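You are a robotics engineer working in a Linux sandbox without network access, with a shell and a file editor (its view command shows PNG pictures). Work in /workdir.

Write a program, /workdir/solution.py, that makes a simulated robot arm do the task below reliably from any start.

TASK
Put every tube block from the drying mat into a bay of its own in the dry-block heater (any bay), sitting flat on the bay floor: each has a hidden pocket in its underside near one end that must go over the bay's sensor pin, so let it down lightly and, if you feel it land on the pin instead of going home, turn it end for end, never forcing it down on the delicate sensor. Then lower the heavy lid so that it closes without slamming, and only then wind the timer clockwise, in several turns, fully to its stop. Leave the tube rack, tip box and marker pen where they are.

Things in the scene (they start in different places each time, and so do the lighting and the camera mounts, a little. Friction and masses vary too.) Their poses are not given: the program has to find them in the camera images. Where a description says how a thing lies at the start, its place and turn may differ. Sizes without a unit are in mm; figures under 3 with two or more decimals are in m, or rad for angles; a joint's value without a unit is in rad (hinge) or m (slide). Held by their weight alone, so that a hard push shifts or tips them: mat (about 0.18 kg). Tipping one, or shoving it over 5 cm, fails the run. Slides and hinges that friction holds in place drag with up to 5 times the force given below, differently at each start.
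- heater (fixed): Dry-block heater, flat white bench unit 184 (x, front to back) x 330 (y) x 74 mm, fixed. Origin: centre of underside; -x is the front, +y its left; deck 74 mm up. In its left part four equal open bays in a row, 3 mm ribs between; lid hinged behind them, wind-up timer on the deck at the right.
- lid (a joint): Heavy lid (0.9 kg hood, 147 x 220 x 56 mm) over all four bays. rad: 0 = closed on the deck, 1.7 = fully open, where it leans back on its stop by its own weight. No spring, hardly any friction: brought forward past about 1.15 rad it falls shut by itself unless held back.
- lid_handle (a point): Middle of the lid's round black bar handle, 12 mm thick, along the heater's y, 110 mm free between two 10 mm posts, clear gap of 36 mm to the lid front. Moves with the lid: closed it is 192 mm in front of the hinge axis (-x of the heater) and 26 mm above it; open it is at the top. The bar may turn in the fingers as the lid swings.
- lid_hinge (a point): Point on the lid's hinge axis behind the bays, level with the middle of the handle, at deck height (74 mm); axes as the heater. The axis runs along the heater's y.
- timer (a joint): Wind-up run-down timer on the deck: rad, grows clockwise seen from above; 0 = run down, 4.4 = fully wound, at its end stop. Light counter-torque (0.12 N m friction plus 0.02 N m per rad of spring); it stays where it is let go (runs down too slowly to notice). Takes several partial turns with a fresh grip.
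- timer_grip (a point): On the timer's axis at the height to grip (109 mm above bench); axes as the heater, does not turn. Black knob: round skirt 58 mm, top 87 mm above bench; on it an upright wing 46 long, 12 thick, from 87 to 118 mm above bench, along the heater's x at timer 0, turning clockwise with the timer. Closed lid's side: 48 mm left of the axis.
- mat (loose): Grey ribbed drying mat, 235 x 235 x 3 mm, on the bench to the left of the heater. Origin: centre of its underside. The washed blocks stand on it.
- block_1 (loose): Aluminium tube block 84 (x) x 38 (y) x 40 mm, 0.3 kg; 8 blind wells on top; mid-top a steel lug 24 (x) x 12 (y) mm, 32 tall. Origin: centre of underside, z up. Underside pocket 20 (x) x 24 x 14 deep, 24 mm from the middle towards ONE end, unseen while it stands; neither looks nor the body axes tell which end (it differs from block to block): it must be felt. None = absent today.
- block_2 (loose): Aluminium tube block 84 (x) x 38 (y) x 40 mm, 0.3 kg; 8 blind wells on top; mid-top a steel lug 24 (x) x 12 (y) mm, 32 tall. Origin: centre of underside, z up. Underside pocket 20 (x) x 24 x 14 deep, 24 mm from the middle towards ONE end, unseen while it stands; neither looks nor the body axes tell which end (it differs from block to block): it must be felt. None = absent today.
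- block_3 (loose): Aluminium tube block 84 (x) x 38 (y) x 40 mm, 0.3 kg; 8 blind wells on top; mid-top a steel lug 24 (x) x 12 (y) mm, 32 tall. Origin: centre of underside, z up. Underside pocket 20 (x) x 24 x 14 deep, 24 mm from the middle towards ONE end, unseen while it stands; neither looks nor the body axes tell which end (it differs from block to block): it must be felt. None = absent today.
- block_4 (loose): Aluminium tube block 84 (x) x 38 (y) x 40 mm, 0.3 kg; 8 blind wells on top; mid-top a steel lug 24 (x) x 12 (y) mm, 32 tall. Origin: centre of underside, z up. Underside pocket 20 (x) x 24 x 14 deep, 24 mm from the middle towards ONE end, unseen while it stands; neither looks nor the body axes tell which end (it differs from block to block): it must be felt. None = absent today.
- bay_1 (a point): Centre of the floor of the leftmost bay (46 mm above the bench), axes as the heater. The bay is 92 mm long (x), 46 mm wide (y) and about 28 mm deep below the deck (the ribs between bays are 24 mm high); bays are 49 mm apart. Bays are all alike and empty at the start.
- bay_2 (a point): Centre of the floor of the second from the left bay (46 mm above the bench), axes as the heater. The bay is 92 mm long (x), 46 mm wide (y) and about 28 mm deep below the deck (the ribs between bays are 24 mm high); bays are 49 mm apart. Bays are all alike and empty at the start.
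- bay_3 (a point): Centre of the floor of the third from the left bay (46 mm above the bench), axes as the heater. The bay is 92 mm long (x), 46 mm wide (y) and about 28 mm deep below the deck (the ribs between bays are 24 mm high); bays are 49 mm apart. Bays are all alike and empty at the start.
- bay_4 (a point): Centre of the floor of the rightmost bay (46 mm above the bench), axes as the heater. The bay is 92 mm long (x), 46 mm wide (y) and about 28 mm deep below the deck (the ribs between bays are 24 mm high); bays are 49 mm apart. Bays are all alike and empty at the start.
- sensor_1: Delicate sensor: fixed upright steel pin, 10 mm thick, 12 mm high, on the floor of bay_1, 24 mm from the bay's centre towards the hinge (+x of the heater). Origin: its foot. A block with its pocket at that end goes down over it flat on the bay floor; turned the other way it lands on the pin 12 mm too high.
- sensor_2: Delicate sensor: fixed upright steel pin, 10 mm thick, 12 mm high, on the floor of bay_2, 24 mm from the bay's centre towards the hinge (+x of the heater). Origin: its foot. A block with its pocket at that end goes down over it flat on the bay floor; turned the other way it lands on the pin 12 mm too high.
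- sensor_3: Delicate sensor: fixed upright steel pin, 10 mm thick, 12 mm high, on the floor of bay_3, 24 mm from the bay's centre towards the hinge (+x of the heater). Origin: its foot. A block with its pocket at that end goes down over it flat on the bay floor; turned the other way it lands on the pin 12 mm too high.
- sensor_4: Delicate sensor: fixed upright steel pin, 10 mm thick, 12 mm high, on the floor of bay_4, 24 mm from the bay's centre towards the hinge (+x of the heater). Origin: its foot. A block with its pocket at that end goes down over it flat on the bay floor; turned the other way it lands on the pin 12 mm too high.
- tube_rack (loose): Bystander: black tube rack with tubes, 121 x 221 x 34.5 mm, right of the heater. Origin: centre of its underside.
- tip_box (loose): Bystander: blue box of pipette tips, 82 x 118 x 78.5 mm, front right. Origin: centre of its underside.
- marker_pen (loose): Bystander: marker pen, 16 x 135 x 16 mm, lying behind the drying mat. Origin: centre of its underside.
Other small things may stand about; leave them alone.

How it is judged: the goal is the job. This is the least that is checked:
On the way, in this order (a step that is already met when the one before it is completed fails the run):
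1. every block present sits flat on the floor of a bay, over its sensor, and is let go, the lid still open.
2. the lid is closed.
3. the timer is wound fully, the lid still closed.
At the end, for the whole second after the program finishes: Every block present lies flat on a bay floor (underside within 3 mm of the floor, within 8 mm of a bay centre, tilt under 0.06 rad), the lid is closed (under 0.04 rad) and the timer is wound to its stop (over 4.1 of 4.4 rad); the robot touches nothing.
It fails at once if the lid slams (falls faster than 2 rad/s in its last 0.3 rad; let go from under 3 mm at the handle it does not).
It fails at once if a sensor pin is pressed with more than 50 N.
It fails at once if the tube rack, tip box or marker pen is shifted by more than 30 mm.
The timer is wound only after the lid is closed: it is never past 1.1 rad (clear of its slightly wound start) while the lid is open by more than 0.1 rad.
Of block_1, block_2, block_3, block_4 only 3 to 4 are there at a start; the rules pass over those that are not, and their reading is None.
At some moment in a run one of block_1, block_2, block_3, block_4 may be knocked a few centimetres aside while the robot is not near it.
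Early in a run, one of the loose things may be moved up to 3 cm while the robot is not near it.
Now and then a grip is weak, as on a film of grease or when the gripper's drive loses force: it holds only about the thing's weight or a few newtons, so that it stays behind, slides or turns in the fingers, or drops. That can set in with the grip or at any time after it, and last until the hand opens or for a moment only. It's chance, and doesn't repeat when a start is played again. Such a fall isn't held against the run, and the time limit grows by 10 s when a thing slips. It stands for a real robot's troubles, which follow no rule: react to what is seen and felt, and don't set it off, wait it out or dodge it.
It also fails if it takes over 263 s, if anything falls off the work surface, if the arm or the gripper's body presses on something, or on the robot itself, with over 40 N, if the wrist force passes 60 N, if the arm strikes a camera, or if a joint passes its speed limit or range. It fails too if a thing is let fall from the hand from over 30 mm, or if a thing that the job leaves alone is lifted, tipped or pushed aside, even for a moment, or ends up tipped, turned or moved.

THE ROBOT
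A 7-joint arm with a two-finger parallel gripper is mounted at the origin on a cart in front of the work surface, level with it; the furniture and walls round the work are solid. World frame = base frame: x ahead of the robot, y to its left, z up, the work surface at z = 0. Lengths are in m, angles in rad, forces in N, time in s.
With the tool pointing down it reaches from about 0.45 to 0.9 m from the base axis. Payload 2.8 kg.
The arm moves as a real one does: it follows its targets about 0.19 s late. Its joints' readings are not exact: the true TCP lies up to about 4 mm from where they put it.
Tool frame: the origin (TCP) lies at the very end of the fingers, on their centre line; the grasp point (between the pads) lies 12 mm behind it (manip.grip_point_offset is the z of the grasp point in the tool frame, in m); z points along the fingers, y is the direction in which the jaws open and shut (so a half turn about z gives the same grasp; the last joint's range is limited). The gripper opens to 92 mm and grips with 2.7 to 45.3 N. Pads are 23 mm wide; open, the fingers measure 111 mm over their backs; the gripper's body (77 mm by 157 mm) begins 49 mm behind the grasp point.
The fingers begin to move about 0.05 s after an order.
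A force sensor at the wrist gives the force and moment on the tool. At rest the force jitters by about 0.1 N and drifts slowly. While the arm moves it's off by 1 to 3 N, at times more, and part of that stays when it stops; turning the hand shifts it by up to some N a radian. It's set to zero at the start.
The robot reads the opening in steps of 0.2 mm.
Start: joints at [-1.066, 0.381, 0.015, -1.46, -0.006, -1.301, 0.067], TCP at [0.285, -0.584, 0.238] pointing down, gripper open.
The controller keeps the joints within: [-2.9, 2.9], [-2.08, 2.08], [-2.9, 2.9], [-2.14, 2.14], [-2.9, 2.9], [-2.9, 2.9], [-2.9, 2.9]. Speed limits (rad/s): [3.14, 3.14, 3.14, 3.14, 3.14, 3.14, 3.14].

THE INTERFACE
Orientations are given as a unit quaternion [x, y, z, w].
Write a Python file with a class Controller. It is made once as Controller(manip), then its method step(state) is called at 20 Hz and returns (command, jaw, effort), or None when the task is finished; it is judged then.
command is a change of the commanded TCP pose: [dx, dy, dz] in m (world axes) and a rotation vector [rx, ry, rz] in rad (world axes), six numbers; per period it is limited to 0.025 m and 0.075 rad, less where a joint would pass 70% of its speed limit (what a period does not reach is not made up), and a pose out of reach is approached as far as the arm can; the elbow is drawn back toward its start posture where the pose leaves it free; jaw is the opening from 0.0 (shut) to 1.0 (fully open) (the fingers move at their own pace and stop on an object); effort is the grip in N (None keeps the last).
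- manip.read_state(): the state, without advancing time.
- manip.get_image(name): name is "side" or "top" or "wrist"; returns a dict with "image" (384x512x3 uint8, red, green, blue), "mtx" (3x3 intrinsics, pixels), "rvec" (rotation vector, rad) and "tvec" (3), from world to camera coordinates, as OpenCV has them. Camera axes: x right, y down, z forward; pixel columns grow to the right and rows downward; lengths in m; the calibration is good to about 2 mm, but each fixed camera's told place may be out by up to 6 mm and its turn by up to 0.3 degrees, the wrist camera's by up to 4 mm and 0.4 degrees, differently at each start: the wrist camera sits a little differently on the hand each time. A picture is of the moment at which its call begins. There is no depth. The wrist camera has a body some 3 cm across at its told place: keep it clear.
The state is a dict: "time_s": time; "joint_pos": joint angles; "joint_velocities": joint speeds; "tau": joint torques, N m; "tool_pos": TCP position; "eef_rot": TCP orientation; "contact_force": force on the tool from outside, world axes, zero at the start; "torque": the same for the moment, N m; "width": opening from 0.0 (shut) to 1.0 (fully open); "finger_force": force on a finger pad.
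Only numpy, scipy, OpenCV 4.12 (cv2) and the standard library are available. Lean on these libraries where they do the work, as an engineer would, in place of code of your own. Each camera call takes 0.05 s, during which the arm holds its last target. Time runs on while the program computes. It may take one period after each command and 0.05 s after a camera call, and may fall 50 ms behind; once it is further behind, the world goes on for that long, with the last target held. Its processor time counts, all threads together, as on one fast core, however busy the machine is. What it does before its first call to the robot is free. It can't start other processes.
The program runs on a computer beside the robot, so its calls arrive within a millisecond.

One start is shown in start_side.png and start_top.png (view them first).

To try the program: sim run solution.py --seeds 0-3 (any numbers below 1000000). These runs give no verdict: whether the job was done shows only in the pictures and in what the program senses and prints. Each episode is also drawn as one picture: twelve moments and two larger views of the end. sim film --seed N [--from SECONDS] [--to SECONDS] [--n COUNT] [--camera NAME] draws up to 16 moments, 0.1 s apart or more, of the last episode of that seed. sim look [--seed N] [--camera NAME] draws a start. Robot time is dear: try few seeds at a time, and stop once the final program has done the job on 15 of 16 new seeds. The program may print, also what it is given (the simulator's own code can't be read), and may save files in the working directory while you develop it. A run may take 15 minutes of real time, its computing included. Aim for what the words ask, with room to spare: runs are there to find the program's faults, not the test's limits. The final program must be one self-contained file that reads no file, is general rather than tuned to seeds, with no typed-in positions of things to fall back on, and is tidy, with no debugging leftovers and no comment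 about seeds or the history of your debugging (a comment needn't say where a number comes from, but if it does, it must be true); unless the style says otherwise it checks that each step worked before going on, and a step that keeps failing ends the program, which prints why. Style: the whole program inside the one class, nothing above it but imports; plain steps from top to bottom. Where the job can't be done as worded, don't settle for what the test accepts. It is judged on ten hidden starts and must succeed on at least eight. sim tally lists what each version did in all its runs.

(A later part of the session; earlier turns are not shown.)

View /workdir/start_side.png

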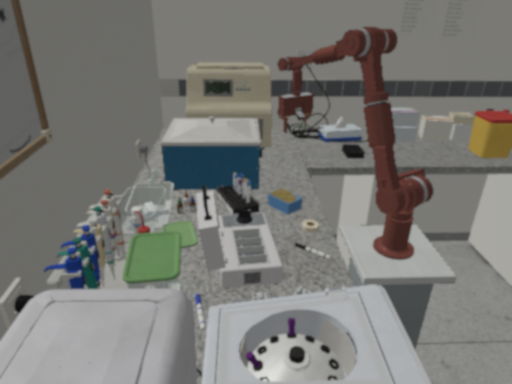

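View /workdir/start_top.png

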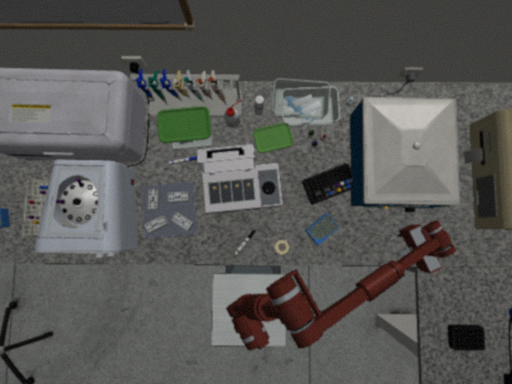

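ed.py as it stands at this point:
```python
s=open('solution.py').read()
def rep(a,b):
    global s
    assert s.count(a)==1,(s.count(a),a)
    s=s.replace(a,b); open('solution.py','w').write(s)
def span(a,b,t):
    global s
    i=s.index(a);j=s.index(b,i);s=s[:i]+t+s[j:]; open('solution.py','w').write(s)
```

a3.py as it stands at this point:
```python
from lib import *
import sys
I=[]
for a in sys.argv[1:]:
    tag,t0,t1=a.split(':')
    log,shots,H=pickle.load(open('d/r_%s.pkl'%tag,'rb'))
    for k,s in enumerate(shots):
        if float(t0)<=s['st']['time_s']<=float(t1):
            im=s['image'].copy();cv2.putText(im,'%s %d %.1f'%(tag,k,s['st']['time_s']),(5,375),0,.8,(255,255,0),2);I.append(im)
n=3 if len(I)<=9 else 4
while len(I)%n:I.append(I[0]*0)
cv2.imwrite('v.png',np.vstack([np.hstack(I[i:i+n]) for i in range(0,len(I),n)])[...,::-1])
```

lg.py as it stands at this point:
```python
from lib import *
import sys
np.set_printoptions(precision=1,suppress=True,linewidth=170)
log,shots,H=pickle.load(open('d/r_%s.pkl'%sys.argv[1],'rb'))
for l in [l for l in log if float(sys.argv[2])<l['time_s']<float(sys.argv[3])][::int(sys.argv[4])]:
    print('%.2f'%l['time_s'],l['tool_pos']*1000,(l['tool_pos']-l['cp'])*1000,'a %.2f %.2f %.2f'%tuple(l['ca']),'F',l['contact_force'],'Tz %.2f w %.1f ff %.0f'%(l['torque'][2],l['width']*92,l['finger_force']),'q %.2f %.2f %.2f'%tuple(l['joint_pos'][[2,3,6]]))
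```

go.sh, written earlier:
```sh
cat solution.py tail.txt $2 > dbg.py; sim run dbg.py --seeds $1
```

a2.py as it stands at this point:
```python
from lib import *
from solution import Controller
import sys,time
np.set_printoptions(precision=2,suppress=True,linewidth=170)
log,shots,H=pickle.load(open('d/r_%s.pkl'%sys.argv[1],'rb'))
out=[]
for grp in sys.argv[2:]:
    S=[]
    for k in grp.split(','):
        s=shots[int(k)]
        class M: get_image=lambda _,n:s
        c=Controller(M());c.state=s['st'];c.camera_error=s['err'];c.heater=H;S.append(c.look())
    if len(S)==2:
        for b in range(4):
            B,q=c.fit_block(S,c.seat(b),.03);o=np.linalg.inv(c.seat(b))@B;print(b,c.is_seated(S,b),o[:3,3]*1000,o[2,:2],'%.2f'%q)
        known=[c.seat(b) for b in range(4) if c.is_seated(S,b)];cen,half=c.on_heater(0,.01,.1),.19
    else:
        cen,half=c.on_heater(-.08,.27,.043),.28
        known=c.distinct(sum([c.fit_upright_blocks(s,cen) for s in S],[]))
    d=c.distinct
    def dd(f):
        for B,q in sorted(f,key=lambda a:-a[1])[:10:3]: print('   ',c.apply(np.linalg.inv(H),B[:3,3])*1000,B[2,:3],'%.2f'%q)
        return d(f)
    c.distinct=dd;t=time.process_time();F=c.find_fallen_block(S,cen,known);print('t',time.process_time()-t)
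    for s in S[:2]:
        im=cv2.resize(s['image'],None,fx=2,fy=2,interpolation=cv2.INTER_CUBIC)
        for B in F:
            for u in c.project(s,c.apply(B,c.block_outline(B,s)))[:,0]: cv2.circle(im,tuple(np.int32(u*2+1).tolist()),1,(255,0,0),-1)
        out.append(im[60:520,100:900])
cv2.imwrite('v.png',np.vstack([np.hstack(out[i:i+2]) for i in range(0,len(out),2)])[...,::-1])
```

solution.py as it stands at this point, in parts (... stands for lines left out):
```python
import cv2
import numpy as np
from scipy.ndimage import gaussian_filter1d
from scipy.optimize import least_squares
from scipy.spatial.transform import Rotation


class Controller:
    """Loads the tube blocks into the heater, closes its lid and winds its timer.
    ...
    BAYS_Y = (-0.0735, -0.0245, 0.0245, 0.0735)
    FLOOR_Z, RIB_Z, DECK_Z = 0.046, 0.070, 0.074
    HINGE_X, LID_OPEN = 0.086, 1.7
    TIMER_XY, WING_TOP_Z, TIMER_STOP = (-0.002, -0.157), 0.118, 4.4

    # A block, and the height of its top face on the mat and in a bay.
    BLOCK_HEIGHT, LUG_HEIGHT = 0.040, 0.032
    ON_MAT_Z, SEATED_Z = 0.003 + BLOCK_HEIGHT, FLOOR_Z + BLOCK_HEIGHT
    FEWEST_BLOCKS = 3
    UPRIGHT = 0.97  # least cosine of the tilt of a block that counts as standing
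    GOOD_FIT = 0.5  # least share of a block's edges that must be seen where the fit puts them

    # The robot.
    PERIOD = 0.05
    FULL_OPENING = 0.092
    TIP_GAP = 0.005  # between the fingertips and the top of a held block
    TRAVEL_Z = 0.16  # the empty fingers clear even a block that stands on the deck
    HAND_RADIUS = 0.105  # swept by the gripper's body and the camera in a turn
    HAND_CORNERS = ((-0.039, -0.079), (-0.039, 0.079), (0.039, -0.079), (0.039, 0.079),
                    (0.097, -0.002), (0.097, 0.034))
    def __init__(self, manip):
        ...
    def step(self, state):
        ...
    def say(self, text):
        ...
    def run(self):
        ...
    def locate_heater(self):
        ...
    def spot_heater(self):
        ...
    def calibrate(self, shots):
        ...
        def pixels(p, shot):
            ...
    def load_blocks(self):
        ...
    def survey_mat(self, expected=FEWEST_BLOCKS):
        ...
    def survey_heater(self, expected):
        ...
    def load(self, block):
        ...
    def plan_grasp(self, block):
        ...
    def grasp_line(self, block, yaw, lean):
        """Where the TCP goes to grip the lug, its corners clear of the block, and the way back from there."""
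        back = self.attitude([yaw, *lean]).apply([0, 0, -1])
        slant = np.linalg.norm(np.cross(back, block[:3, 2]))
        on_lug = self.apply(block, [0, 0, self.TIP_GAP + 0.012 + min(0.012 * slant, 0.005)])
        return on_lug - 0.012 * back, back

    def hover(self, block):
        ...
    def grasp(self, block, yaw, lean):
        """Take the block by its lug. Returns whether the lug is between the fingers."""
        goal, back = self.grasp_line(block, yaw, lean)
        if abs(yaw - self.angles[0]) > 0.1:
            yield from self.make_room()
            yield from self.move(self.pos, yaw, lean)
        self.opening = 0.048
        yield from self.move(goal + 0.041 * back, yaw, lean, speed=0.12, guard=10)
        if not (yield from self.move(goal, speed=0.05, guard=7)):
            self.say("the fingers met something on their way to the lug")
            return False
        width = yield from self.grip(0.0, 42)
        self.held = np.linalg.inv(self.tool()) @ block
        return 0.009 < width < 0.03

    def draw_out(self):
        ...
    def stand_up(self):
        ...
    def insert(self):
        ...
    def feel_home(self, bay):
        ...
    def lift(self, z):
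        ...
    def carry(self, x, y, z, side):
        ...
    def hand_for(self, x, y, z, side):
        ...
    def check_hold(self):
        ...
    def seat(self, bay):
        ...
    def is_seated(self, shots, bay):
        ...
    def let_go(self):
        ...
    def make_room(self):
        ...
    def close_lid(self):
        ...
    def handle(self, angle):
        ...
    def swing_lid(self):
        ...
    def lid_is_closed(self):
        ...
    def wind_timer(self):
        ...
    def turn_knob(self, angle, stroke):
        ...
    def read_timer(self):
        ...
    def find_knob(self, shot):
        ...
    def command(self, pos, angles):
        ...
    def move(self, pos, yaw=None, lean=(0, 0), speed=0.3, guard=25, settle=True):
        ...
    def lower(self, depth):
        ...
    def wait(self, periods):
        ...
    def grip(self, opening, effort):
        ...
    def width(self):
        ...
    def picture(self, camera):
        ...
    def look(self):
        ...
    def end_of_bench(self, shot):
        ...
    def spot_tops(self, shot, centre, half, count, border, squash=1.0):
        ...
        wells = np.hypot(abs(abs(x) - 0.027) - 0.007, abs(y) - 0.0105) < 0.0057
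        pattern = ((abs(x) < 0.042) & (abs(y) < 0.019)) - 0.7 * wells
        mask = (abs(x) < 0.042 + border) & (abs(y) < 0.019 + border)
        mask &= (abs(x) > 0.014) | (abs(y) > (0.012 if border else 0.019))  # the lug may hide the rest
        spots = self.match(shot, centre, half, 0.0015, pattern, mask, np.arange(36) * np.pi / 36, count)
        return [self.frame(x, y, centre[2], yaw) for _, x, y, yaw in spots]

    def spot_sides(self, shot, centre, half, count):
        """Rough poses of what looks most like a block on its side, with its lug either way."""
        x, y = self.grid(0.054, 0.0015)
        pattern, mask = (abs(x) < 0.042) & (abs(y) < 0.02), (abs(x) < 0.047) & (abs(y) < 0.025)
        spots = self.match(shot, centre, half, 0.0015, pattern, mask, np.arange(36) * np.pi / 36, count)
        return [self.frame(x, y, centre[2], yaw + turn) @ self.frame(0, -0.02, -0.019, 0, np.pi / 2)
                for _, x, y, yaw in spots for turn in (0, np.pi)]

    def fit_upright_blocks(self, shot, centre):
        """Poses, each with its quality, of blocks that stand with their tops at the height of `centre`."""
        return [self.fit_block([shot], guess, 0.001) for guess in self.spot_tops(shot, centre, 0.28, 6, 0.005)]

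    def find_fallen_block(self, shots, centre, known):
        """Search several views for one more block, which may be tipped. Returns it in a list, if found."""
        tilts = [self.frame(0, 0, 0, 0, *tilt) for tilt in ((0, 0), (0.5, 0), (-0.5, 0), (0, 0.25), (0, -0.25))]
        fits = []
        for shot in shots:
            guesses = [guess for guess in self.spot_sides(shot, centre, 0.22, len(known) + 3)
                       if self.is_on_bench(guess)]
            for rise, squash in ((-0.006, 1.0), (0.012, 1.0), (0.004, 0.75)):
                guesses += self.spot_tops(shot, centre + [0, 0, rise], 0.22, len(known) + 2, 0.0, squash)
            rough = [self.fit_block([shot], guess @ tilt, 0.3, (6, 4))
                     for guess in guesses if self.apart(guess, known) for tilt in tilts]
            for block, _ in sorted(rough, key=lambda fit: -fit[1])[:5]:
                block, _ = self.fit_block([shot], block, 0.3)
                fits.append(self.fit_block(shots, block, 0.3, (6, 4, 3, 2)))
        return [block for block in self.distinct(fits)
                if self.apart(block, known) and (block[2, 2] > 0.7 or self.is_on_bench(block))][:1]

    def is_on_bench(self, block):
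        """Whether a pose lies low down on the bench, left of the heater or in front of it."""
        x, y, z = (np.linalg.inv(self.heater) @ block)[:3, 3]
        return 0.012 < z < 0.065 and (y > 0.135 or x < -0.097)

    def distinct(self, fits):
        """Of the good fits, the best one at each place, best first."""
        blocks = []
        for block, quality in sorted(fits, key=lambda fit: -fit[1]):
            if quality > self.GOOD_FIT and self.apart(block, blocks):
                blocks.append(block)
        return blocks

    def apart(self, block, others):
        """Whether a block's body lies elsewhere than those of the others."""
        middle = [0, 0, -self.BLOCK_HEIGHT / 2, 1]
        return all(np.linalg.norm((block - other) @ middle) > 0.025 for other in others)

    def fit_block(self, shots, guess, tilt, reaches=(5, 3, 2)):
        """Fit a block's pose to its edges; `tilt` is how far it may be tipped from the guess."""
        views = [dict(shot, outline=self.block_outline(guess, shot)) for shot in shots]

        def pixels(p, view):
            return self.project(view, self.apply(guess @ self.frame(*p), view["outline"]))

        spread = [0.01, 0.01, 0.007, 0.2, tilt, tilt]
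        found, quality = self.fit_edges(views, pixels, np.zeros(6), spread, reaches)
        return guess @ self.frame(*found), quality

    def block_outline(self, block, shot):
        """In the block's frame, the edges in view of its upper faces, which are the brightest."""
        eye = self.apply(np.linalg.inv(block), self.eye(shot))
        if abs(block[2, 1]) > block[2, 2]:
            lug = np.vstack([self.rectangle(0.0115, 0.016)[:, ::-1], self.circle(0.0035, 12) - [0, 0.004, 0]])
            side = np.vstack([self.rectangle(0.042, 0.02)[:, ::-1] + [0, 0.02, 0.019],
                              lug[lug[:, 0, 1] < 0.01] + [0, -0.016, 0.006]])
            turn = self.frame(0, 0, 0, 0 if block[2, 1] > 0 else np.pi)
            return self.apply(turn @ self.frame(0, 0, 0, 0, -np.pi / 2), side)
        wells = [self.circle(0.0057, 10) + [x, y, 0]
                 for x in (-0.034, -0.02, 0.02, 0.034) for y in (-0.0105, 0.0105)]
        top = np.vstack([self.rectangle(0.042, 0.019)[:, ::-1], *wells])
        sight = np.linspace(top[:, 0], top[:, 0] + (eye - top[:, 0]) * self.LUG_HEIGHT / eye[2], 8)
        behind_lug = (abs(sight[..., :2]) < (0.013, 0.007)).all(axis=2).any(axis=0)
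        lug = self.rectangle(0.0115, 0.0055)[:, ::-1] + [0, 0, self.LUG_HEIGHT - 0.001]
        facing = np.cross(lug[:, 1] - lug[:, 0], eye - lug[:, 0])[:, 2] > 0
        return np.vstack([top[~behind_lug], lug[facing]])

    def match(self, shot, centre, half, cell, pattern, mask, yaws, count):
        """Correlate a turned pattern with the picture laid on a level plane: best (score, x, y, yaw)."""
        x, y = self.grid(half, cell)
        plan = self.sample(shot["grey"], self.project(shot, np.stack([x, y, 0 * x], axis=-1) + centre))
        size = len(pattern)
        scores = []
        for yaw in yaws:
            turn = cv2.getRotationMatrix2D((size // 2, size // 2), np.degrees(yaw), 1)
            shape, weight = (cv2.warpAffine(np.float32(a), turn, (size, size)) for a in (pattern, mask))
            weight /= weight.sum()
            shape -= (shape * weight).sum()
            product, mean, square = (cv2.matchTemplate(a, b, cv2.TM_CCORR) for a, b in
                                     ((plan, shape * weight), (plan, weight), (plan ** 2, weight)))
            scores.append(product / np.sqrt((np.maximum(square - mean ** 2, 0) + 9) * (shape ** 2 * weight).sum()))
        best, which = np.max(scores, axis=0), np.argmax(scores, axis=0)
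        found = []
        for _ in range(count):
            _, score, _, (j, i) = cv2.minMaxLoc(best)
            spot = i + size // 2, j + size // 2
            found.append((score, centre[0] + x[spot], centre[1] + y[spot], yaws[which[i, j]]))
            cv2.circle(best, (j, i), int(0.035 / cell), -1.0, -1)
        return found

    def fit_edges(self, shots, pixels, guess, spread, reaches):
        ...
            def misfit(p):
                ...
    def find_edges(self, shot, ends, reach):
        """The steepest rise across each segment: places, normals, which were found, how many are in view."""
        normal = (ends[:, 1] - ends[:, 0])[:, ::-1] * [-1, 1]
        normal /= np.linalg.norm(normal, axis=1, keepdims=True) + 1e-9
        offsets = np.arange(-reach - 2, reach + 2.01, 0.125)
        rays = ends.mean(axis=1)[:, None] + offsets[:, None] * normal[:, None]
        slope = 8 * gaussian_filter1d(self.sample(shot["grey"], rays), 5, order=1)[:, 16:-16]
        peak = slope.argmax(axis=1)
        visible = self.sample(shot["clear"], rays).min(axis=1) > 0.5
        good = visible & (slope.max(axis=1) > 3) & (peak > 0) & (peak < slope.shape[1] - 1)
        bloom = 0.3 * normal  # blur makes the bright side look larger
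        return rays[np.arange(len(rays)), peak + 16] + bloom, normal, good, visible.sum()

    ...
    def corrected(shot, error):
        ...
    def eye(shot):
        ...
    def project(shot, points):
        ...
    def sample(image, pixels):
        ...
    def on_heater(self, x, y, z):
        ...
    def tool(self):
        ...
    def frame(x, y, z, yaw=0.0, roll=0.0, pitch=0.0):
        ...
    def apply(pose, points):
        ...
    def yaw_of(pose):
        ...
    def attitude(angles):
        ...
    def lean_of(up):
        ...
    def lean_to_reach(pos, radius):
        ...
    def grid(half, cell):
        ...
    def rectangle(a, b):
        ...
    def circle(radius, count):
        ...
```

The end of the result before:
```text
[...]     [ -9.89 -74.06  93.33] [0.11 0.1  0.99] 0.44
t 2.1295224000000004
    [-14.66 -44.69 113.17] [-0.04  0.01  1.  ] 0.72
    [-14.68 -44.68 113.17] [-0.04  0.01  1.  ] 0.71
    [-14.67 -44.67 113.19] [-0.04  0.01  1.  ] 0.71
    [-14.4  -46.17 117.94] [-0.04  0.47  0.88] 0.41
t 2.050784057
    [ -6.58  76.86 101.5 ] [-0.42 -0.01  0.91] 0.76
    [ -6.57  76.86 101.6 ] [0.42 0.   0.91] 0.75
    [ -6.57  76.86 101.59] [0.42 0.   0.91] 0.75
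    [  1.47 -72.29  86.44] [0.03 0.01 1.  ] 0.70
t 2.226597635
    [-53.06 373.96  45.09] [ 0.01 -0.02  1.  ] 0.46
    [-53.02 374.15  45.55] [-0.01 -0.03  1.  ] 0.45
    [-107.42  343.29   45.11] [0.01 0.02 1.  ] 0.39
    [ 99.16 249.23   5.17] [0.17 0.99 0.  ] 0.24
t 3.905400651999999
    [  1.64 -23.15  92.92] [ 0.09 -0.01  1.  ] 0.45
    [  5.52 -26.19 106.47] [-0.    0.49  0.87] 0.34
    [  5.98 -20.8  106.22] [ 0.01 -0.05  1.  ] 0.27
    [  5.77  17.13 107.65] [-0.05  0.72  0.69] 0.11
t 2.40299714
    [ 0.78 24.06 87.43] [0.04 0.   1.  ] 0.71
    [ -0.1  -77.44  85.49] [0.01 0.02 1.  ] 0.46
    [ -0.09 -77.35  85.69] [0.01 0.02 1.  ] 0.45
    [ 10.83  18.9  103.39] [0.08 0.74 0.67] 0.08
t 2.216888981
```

```bash
cd /workdir; python3 - <<'E'
from ed import *
rep('''        slant = np.linalg.norm(np.cross(back, block[:3, 2]))
        on_lug = self.apply(block, [0, 0, self.TIP_GAP + 0.012 + min(0.012 * slant, 0.005)])
        return on_lug - 0.012 * back, back
''','''        along, across = abs(back @ block[:3, :2])
        gap = self.TIP_GAP + 0.028 * along + min(0.012 * across, 0.005)
        return self.apply(block, [0, 0, gap + self.PAD_DEPTH]) - self.PAD_DEPTH * back, back
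''')
rep("    TIP_GAP =","    PAD_DEPTH = 0.012  # from the fingertips to the grasp point\n    TIP_GAP =")
rep("return 0.009 < width < 0.03","return 0.009 < width < 0.04")
rep("GOOD_FIT = 0.5 ","GOOD_FIT = 0.47 ")
E
sed -i 's/min(.2,y0-.01)/min(.11,y0-.01)/' inj.txt
cat >> inj.txt <<'E'
Base3=Controller
class Controller(Base3):
    tt=None
    def carry(self,x,y,z,side):
        if x<0 and abs(self.hand_for(x,y,z,side)[1]-self.angles[0])>2 and not getattr(self,'fl%d'%self.tb,0):
            setattr(self,'fl%d'%self.tb,1); self.tt=self.state['time_s']+self.rng.uniform(0,2.8)
        return (yield from super().carry(x,y,z,side))
    def step(self,st):
        if self.tt and st['time_s']>self.tt: self.tt=None; self.dropped=True; self.say('   DROP in turn %.2f'%self.angles[0])
        return super().step(st)
E
bash go.sh 7 inj.txt;bash go.sh 9 inj.txt
```

```text
seed 7: ran (185.04 s, 19.14 s of it while the program computed)
  peaks (forces smoothed over 0.04 s; joint_speed as a share of its limit): {'wrist_N': 7.3, 'joint_speed': 0.61}
  printed:
    TAG 60198
      6.9 s  heater at [ 0.578 -0.1   -0.041], 100% of its rims fit
       wall 0.495 [0.485 0.179 0.042]
     15.6 s  the block has slipped
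     25.2 s     DROP at y 0.072
     25.8 s  the block has slipped
     29.8 s     load [-72.  61. 115.] up [-0.02 -0.    1.  ]
     42.1 s  landed -1.3 mm above the floor of bay 4
     53.4 s     DROP at y 0.091
     54.0 s  the block has slipped
     59.4 s     load [-17.  55. 113.] up [0.04 0.03 1.  ]
     66.7 s     held [-2.2  0.1  4.2] [-0.    0.03 -1.  ]
     67.6 s     held [-2.2 -0.2 18.7] [-0.01 -0.   -1.  ]
     68.7 s  the block has slipped
     73.4 s     load [-13.  56. 113.] up [0.04 0.02 1.  ]
     80.9 s     held [ 0.2 -0.9  4.2] [ 0.    0.05 -1.  ]
     85.6 s  landed 0.7 mm above the floor of bay 3
     96.6 s     DROP at y 0.110
     97.2 s  the block has slipped
    102.2 s     load [-65.  95. 115.] up [ 0.02 -0.    1.  ]
    113.9 s  landed 10.6 mm above the floor of bay 2
    117.9 s     DROP in turn 0.96
    118.5 s  the block has slipped
    122.7 s     load [-14.  30. 107.] up [ 0.35 -0.34  0.87]
    129.8 s  standing a tipped block up on the mat
    148.8 s     held [-1.1 -0.3  4.7] [-0.    0.01 -1.  ]
    152.4 s  landed -0.9 mm above the floor of bay 2
    163.8 s     DROP at y 0.105
    164.4 s  the block has slipped
    181.6 s  stopped: a block is missing, or lies so that its lug cannot be gripped
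seed 7 drawn, picture: /workdir/pics/film_21_7.png
1 run
seed 9: ran (125.31 s, 17.56 s of it while the program computed)
  peaks (forces smoothed over 0.04 s; joint_speed as a share of its limit): {'wrist_N': 9.19, 'joint_speed': 0.64}
  printed:
    TAG 27649
      7.0 s  heater at [0.488 0.008 0.078], 99% of its rims fit
       wall 0.497 [0.401 0.342 0.042]
     17.0 s     DROP at y -0.032
     17.6 s  the block has slipped
     22.3 s     load [ -9. -60. 113.] up [-0.04  0.01  1.  ]
     34.1 s  landed 11.9 mm above the floor of bay 4
     37.6 s     DROP in turn 0.41
     38.2 s  the block has slipped
     42.1 s     load [-10. -38. 109.] up [-0.27  0.06  0.96]
     47.9 s  standing a tipped block up on the mat
     72.1 s  landed -1.1 mm above the floor of bay 4
     84.1 s     DROP at y 0.008
     84.7 s  the block has slipped
    105.4 s  drawing a block out to where the hand has room
    121.8 s  stopped: a block is missing, or lies so that its lug cannot be gripped
seed 9 drawn, picture: /workdir/pics/film_22_9.png
1 run
```

```bash
cd /workdir; python3 a3.py 60198:164:169.5 27649:84:104;python3 lg.py 60198 66.5 68.7 2; python3 lg.py 27649 83.9 87 3
```

View /workdir/v.png

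```text
66.53 [563.1 -43.7 117.5] [0.5 0.1 0.1] a 1.42 0.00 0.00 F [-2.7 -0.6 -0.5] Tz 0.03 w 24.1 ff 18 q 0.01 -1.81 -1.43
66.62 [563.2 -43.6 117.6] [0.6 0.2 0.2] a 1.42 0.00 0.00 F [-2.5 -0.8 -0.7] Tz 0.03 w 24.1 ff 18 q 0.01 -1.81 -1.43
66.72 [563.3 -43.6 117.6] [0.6 0.2 0.1] a 1.42 0.00 0.00 F [-2.5 -0.6 -0.9] Tz 0.03 w 24.1 ff 18 q 0.00 -1.81 -1.43
66.88 [563.3 -43.2 117.6] [ 0.6  0.6 -1.8] a 1.42 0.00 0.00 F [-2.2 -0.9 -1.1] Tz 0.04 w 24.1 ff 18 q 0.00 -1.81 -1.43
66.97 [563.2 -42.8 117.7] [ 0.6  1.  -7. ] a 1.42 0.00 0.00 F [-1.9 -0.5 -1.4] Tz 0.03 w 24.1 ff 18 q -0.00 -1.81 -1.43
67.08 [562.9 -42.5 117.9] [  0.3   1.4 -12. ] a 1.42 0.00 0.00 F [-2.  -0.9 -2.3] Tz 0.03 w 24.1 ff 18 q -0.00 -1.81 -1.43
67.17 [562.9 -42.3 121.7] [  0.3   1.5 -10.1] a 1.42 0.00 0.00 F [-1.9 -0.5 -1.6] Tz 0.03 w 24.1 ff 18 q -0.00 -1.81 -1.43
67.28 [563.  -42.4 126.7] [ 0.4  1.5 -5.3] a 1.42 0.00 0.00 F [-2.2 -0.9 -1.5] Tz 0.04 w 24.1 ff 18 q -0.00 -1.80 -1.43
67.38 [563.1 -42.4 129.7] [ 0.4  1.5 -2.2] a 1.42 0.00 0.00 F [-2.  -0.5 -1.6] Tz 0.02 w 23.9 ff 18 q -0.01 -1.80 -1.43
67.47 [563.1 -42.4 131.1] [ 0.5  1.4 -0.9] a 1.42 0.00 0.00 F [-2.4 -0.7 -1.8] Tz 0.04 w 23.9 ff 18 q -0.01 -1.80 -1.43
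67.58 [563.1 -42.4 131.7] [ 0.5  1.4 -0.4] a 1.42 0.00 0.00 F [-2.2 -0.5 -1.8] Tz 0.02 w 23.9 ff 18 q -0.01 -1.80 -1.43
67.83 [563.1 -42.5 132. ] [ 0.5  1.4 -2.1] a 1.42 0.00 0.00 F [-2.  -1.  -1.8] Tz 0.03 w 23.9 ff 18 q -0.01 -1.80 -1.43
67.93 [563.2 -42.5 132.5] [ 0.5  1.3 -7. ] a 1.42 0.00 0.00 F [-2.4 -1.1 -2.2] Tz 0.03 w 23.9 ff 18 q -0.01 -1.80 -1.43
68.03 [563.2 -42.5 134.6] [  0.6   1.3 -10.3] a 1.42 0.00 0.00 F [-2.1 -0.7 -2.2] Tz 0.03 w 23.9 ff 18 q -0.01 -1.80 -1.43
68.13 [563.4 -42.6 139. ] [ 0.8  1.3 -7.9] a 1.42 0.00 0.00 F [-1.9 -0.8 -1.6] Tz 0.03 w 23.6 ff 18 q -0.01 -1.79 -1.43
68.23 [562.7 -42.4 144. ] [0.3 0.6 0.4] a 1.42 0.00 0.00 F [-1.8 -0.7 -0.2] Tz 0.04 w 5.9 ff 0 q -0.02 -1.79 -1.43
68.33 [564.  -42.  145.4] [1.8 0.5 3.4] a 1.42 0.00 0.00 F [-2.1 -0.9 -0.5] Tz 0.02 w 0.7 ff 0 q -0.02 -1.79 -1.43
68.43 [564.1 -41.6 145.4] [1.9 0.9 3.4] a 1.42 0.00 0.00 F [-2.4 -0.9 -0.4] Tz 0.02 w 0.5 ff 0 q -0.02 -1.79 -1.43
68.53 [564.3 -41.3 145.4] [2.1 1.2 3.4] a 1.42 0.00 0.00 F [-2.1 -0.6  0.1] Tz 0.02 w 0.5 ff 0 q -0.02 -1.79 -1.43
68.63 [564.2 -41.2 145. ] [2.  1.3 3. ] a 1.42 0.00 0.00 F [-2.1 -0.6 -0. ] Tz 0.03 w 0.5 ff 0 q -0.02 -1.79 -1.43
83.95 [473.2  50.7 132.1] [-11.3  43.5   0.4] a -1.50 0.00 0.00 F [-0.6  0.1 -4.6] Tz 0.01 w 23.9 ff 42 q -0.26 -1.97 1.66
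84.10 [479.5  22.5 132. ] [-9.4 35.3  0.4] a -1.49 0.00 0.00 F [-0.8 -0.8 -4. ] Tz 0.00 w 23.9 ff 42 q -0.28 -1.96 1.58
84.25 [485.3  -3.5 132.6] [  3.8 -16.8   0.6] a -1.49 0.00 0.00 F [-0.9 -2.  -0.7] Tz 0.01 w 0.0 ff 0 q -0.29 -1.95 1.52
84.40 [484.7   2.4 132.8] [  3.1 -10.9   0.8] a -1.49 0.00 0.00 F [-0.2 -0.6  0.3] Tz 0.00 w 0.0 ff 0 q -0.28 -1.95 1.53
84.55 [483.7  12.2 131.9] [ 2.2 -1.1 -0.1] a -1.49 0.00 0.00 F [-0.8 -0.1 -0.2] Tz 0.02 w 0.0 ff 0 q -0.27 -1.95 1.54
84.70 [481.4  13.3 131.4] [-0.1  0.1 -0.6] a -1.49 0.00 0.00 F [-0.5 -0.8 -0.1] Tz -0.01 w 0.0 ff 0 q -0.27 -1.95 1.55
84.85 [480.9  14.1 131.2] [-0.6  0.8 -0.8] a -1.49 0.00 0.00 F [-0.7 -1.1 -0.1] Tz -0.01 w 41.6 ff 0 q -0.27 -1.96 1.55
85.00 [481.   14.  131.2] [-0.5  0.7 -0.8] a -1.49 0.00 0.00 F [-0.8 -0.8  0.1] Tz -0.00 w 49.7 ff 0 q -0.27 -1.96 1.55
85.15 [481.   13.6 131.2] [-0.5  0.3 -1.7] a -1.49 0.00 0.00 F [-0.6 -0.8 -0.1] Tz -0.00 w 50.0 ff 0 q -0.26 -1.96 1.55
85.30 [481.2  13.3 131.5] [ -0.4   0.  -10.3] a -1.49 0.00 0.00 F [-0.4 -0.4 -0.6] Tz 0.01 w 50.0 ff 0 q -0.26 -1.96 1.55
85.45 [479.6  12.9 135.6] [ -1.9  -0.4 -20.9] a -1.49 0.00 0.00 F [-0.3 -0.9 -1.1] Tz 0.00 w 50.0 ff 0 q -0.26 -1.95 1.55
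85.60 [479.9  12.8 147.9] [ -1.7  -0.4 -14. ] a -1.49 0.00 0.00 F [-1.3 -0.7 -0.3] Tz 0.01 w 50.0 ff 0 q -0.26 -1.94 1.56
85.75 [481.2  13.2 157.3] [-0.4 -0.1 -4.7] a -1.49 0.00 0.00 F [-0.7 -0.7  0.3] Tz 0.00 w 50.0 ff 0 q -0.26 -1.93 1.56
85.90 [481.1  13.2 160.2] [-0.4 -0.1 -1.8] a -1.49 0.00 0.00 F [-0.8 -0.4 -0.2] Tz -0.01 w 50.0 ff 0 q -0.26 -1.93 1.56
86.05 [481.   13.2 160.8] [-0.2 -0.5 -1.4] a -1.48 0.00 0.00 F [-0.6 -0.4 -0.5] Tz 0.00 w 50.0 ff 0 q -0.25 -1.93 1.56
86.20 [481.1  13.3 161.3] [ 2.6 -4.1 -3.3] a -1.39 0.00 0.00 F [-0.6 -0.7 -0.2] Tz 0.00 w 78.1 ff 0 q -0.25 -1.93 1.56
86.35 [481.3  14.2 164. ] [  8.  -10.5  -5.1] a -1.20 0.00 0.00 F [-0.8 -0.2 -0.3] Tz 0.00 w 91.4 ff 0 q -0.24 -1.93 1.51
86.50 [478.5  19.8 167.8] [ 10.7 -12.5  -6.1] a -1.00 0.00 0.00 F [-0.5 -1.3 -0.3] Tz 0.01 w 92.0 ff 0 q -0.22 -1.93 1.39
86.65 [473.5  27.  172.3] [ 11.1 -12.8  -6.3] a -0.81 0.00 0.00 F [-0.5 -0.4 -0.6] Tz 0.00 w 92.0 ff 0 q -0.20 -1.94 1.23
86.80 [468.1  34.3 177.1] [ 11.3 -13.2  -6.3] a -0.61 0.00 0.00 F [-0.1  0.8 -0.6] Tz -0.02 w 92.0 ff 0 q -0.18 -1.95 1.06
86.95 [462.7  41.2 181.8] [ 11.3 -13.8  -6.3] a -0.41 0.00 0.00 F [-0.4  1.3  0.3] Tz 0.01 w 92.0 ff 0 q -0.16 -1.96 0.88
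```

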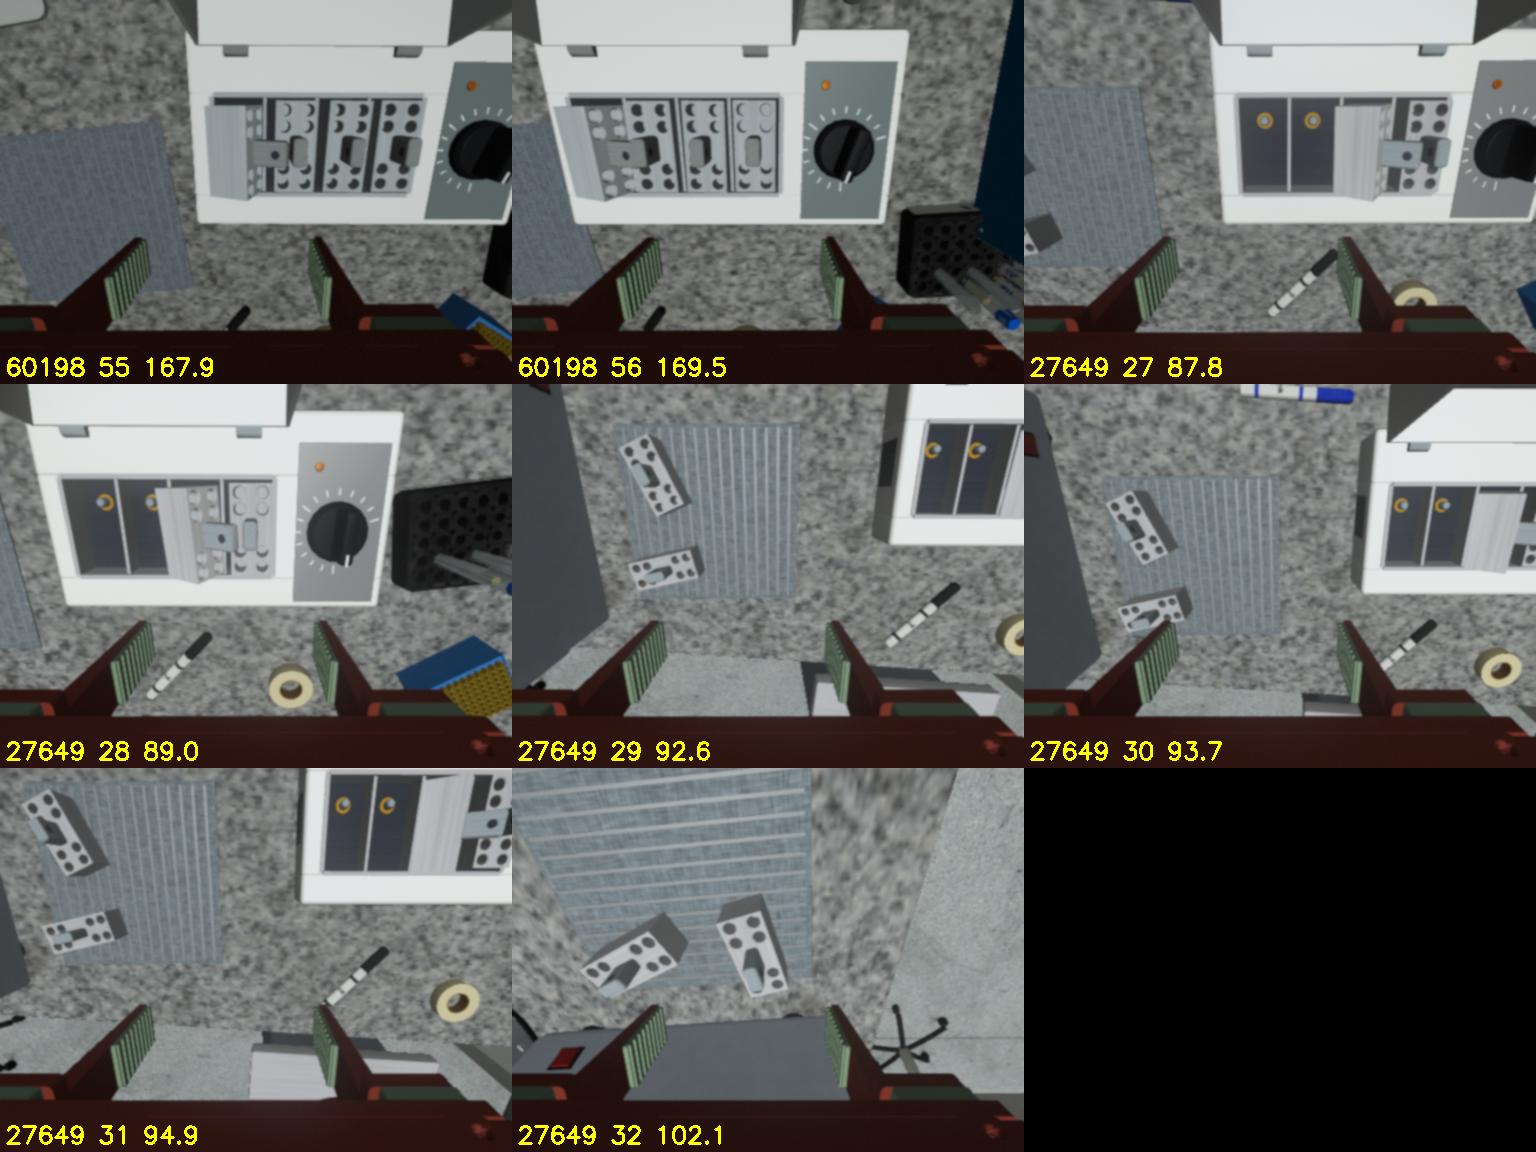

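```bash
cd /workdir; cp d/r_60198.pkl d/r_t1.pkl; cp d/r_27649.pkl d/r_t2.pkl; python3 - <<'E'
from ed import *
span("    def spot_sides(","    def fit_upright_blocks(",'''    def spot_holes(self, shots):
        """Places of small dark dots seen in two views, as the hole in a tipped block's lug is."""
        dots = []
        for shot in shots:
            grey = np.log(cv2.GaussianBlur(shot["grey"], (0, 0), 1.0) + 5)
            ring = cv2.circle(np.zeros((13, 13), np.uint8), (6, 6), 5, 1)
            depth = (cv2.erode(grey, ring) - grey) * shot["clear"]
            rows, columns = np.nonzero((depth == cv2.dilate(depth, np.ones((7, 7)))) & (depth > 0.1))
            dots.append([(depth[v, u], np.array([u, v], float)) for v, u in zip(rows, columns)])
        cameras = [shot["mtx"] @ np.c_[cv2.Rodrigues(shot["rvec"])[0], shot["tvec"]] for shot in shots]
        holes = []
        for pair in itertools.product(*(sorted(seen, key=lambda dot: -dot[0])[:30] for seen in dots)):
            depths, pixels = zip(*pair)
            point = cv2.triangulatePoints(*cameras, *pixels).ravel()
            point = point[:3] / point[3]
            if 0.012 < point[2] < 0.15 and np.linalg.norm(self.project(shots[0], point) - pixels[0]) < 1.5:
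                holes.append((min(depths), point))
        return [point for _, point in sorted(holes, key=lambda hole: -hole[0])]

    def turn_about_hole(self, shots, hole):
        """The pose of a block on its side, the hole of its lug at `hole`, that runs best along the edges."""
        in_block = np.array([0, 0.006, 0.02])
        outline = self.side_outline()[::2] - in_block
        angles = np.meshgrid(np.arange(0.6, 1.9, 0.1), np.arange(-0.4, 0.41, 0.1), np.arange(0, 2 * np.pi, 0.06))
        turns = Rotation.from_euler("xyz", np.stack(angles, axis=-1).reshape(-1, 3)).as_matrix()
        points = np.einsum("tij,sej->tsei", turns, outline, optimize=True).reshape(-1, 3) + hole
        score = 0
        for shot in shots:
            # Directions are squared as complex numbers, so that it does not matter which side is brighter.
            slope = cv2.Sobel(shot["grey"], -1, 1, 0) + 1j * cv2.Sobel(shot["grey"], -1, 0, 1)
            edges = gaussian_filter(slope ** 2 / (abs(slope) ** 2 + 25 ** 2), 1.5)
            ends = self.project(shot, points).reshape(len(turns), -1, 2, 2)
            along = (ends[:, :, 1] - ends[:, :, 0]) @ [1, 1j]
            seen = self.sample(edges.real, ends[:, :, 0]) + 1j * self.sample(edges.imag, ends[:, :, 0])
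            score = score - (seen * along.conj() / (along + 1e-9)).real.mean(axis=1)
        pose = self.frame(*hole)
        pose[:3, :3] = turns[score.argmax()]
        return pose @ self.frame(*-in_block)

''')
span("    def find_fallen_block(","    def is_on_bench(",'''    def find_fallen_block(self, shots, centre, known):
        """Search several views for one more block, which may be tipped. Returns it in a list, if found."""
        tilts = [self.frame(0, 0, 0, 0, *tilt) for tilt in ((0, 0), (0.5, 0), (-0.5, 0), (0, 0.25), (0, -0.25))]
        fits = []
        for shot in shots:
            guesses = [guess for rise, squash in ((-0.006, 1.0), (0.012, 1.0), (0.004, 0.75))
                       for guess in self.spot_tops(shot, centre + [0, 0, rise], 0.22, len(known) + 2, 0.0, squash)]
            rough = [self.fit_block([shot], guess @ tilt, 0.3, (6, 4))
                     for guess in guesses if self.apart(guess, known) for tilt in tilts]
            for block, _ in sorted(rough, key=lambda fit: -fit[1])[:5]:
                block, _ = self.fit_block([shot], block, 0.3)
                if not self.is_on_side(block):
                    fits.append(self.fit_block(shots, block, 0.3, (6, 4, 3, 2)))
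        if not self.distinct(fits, known):
            holes = [hole for hole in self.spot_holes(shots[-2:])
                     if (abs(hole - centre) < (0.14, 0.17, 0.04)).all()]
            fits = [self.fit_block(shots, self.turn_about_hole(shots[-2:], hole), 0.1) for hole in holes[:6]]
        return self.distinct(fits, known)[:1]

    @staticmethod
    def is_on_side(block):
        return abs(block[2, 1]) > block[2, 2]

''')
span("    def distinct(","    def apart(",'''    def distinct(self, fits, known=()):
        """Of the good fits, the best one at each place that is not known yet, best first."""
        blocks = []
        for block, quality in sorted(fits, key=lambda fit: -fit[1]):
            if quality > self.GOOD_FIT and self.apart(block, [*known, *blocks]):
                blocks.append(block)
        return blocks

''')
span("        if abs(block[2, 1]) > block[2, 2]:\n            lug","        wells = [",'''        if self.is_on_side(block):
            return self.apply(self.frame(0, 0, 0, 0 if block[2, 1] > 0 else np.pi), self.side_outline())
''')
rep("    def match(",'''    def side_outline(self):
        """The edges of a block's +y side, and of its lug's with the hole."""
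        lug = np.vstack([self.rectangle(0.012, 0.016), self.circle(0.0035, 12) + [0, 0.004, 0]])
        flat = np.vstack([self.rectangle(0.042, 0.02) + [0, -0.02, 0.019],
                          lug[lug[:, 0, 1] > -0.014] + [0, 0.016, 0.005]])
        return flat[..., [0, 2, 1]]

    def match(''')
rep("views = [dict(shot, outline=self.block_outline(guess, shot)) for shot in shots]",
    "views = [dict(shot, outline=self.block_outline(guess, shot), either_way=self.is_on_side(guess))\n                 for shot in shots]")
rep("        peak = slope.argmax(axis=1)\n",'''        if shot.get("either_way"):  # the side of a block may be darker than what is around it
            slope = abs(slope)
        peak = slope.argmax(axis=1)
''')
rep("of its upper faces, which are the brightest","of its uppermost faces")
rep("import cv2\n","import itertools\n\nimport cv2\n")
rep("import gaussian_filter1d","import gaussian_filter, gaussian_filter1d")
E
sed -i 's/def dd(f)/def dd(f,k)/; s/return d(f)/print("  --");return d(f,k)/; s/\[:10:3\]: print/[:3]: print/' a2.py
(python3 a2.py t1 55,56; cp v.png v1.png; python3 a2.py t2 27,28 29,30,31; cp v.png v2.png;python3 a2.py bad1 34,35 39,40) | grep -v -e True -e False
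python3 -c "
import cv2,numpy as np
cv2.imwrite('v.png',cv2.resize(np.vstack([cv2.imread(f) for f in('v1.png','v2.png','v.png')]),None,fx=.8,fy=.8,interpolation=cv2.INTER_AREA))"
```

View /workdir/v.png

```text
    [  1.08 -73.55  86.16] [-0.02 -0.01  1.  ] 0.72
    [  2.93 -70.31  94.72] [-0.09  0.02  1.  ] 0.34
    [  5.56 -30.95 111.17] [0.16 0.08 0.98] 0.32
  --
    [-3.17 56.75 88.17] [0.05 0.92 0.39] 0.73
    [-35.17 -14.44  77.3 ] [0.13 0.88 0.46] 0.57
    [-25.   -29.14 107.2 ] [-0.17  0.82  0.55] 0.53
  --
t 6.539551251
    [  0.04 -76.02  86.69] [0.02 0.02 1.  ] 0.56
    [  0.04 -76.02  86.69] [0.02 0.02 1.  ] 0.56
    [  0.3  -73.31  93.96] [-0.17 -0.02  0.99] 0.31
  --
    [ -2.93 -37.09  91.26] [0.09 0.83 0.55] 0.69
  --
t 2.8588508389999996
    [ 44.97 419.23  44.53] [ 0.04 -0.02  1.  ] 0.48
    [-53.02 373.95  44.28] [ 0.03 -0.02  1.  ] 0.47
    [-53.01 373.85  46.16] [-0.01 -0.03  1.  ] 0.46
  --
    [ 44.97 419.23  44.53] [ 0.04 -0.02  1.  ] 0.48
    [-53.02 373.95  44.28] [ 0.03 -0.02  1.  ] 0.47
    [-53.01 373.85  46.16] [-0.01 -0.03  1.  ] 0.46
  --
t 2.8776242950000004
    [  1.64 -23.15  92.92] [ 0.09 -0.01  1.  ] 0.45
    [-52.89 -73.01  86.31] [0.06 0.04 1.  ] 0.37
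    [  2.88 -23.47  95.43] [ 0.03 -0.04  1.  ] 0.36
  --
    [-21.39  22.33 118.03] [0.31 0.76 0.57] 0.38
  --
t 3.185144664
    [ 0.78 24.06 87.43] [0.04 0.   1.  ] 0.71
    [ -0.09 -77.39  85.64] [0.01 0.02 1.  ] 0.47
    [ -0.09 -77.39  85.61] [0.01 0.02 1.  ] 0.47
  --
    [ 0.78 24.06 87.43] [0.04 0.   1.  ] 0.71
    [ -0.09 -77.39  85.64] [0.01 0.02 1.  ] 0.47
    [ -0.09 -77.39  85.61] [0.01 0.02 1.  ] 0.47
  --
t 2.0035465219999997
```

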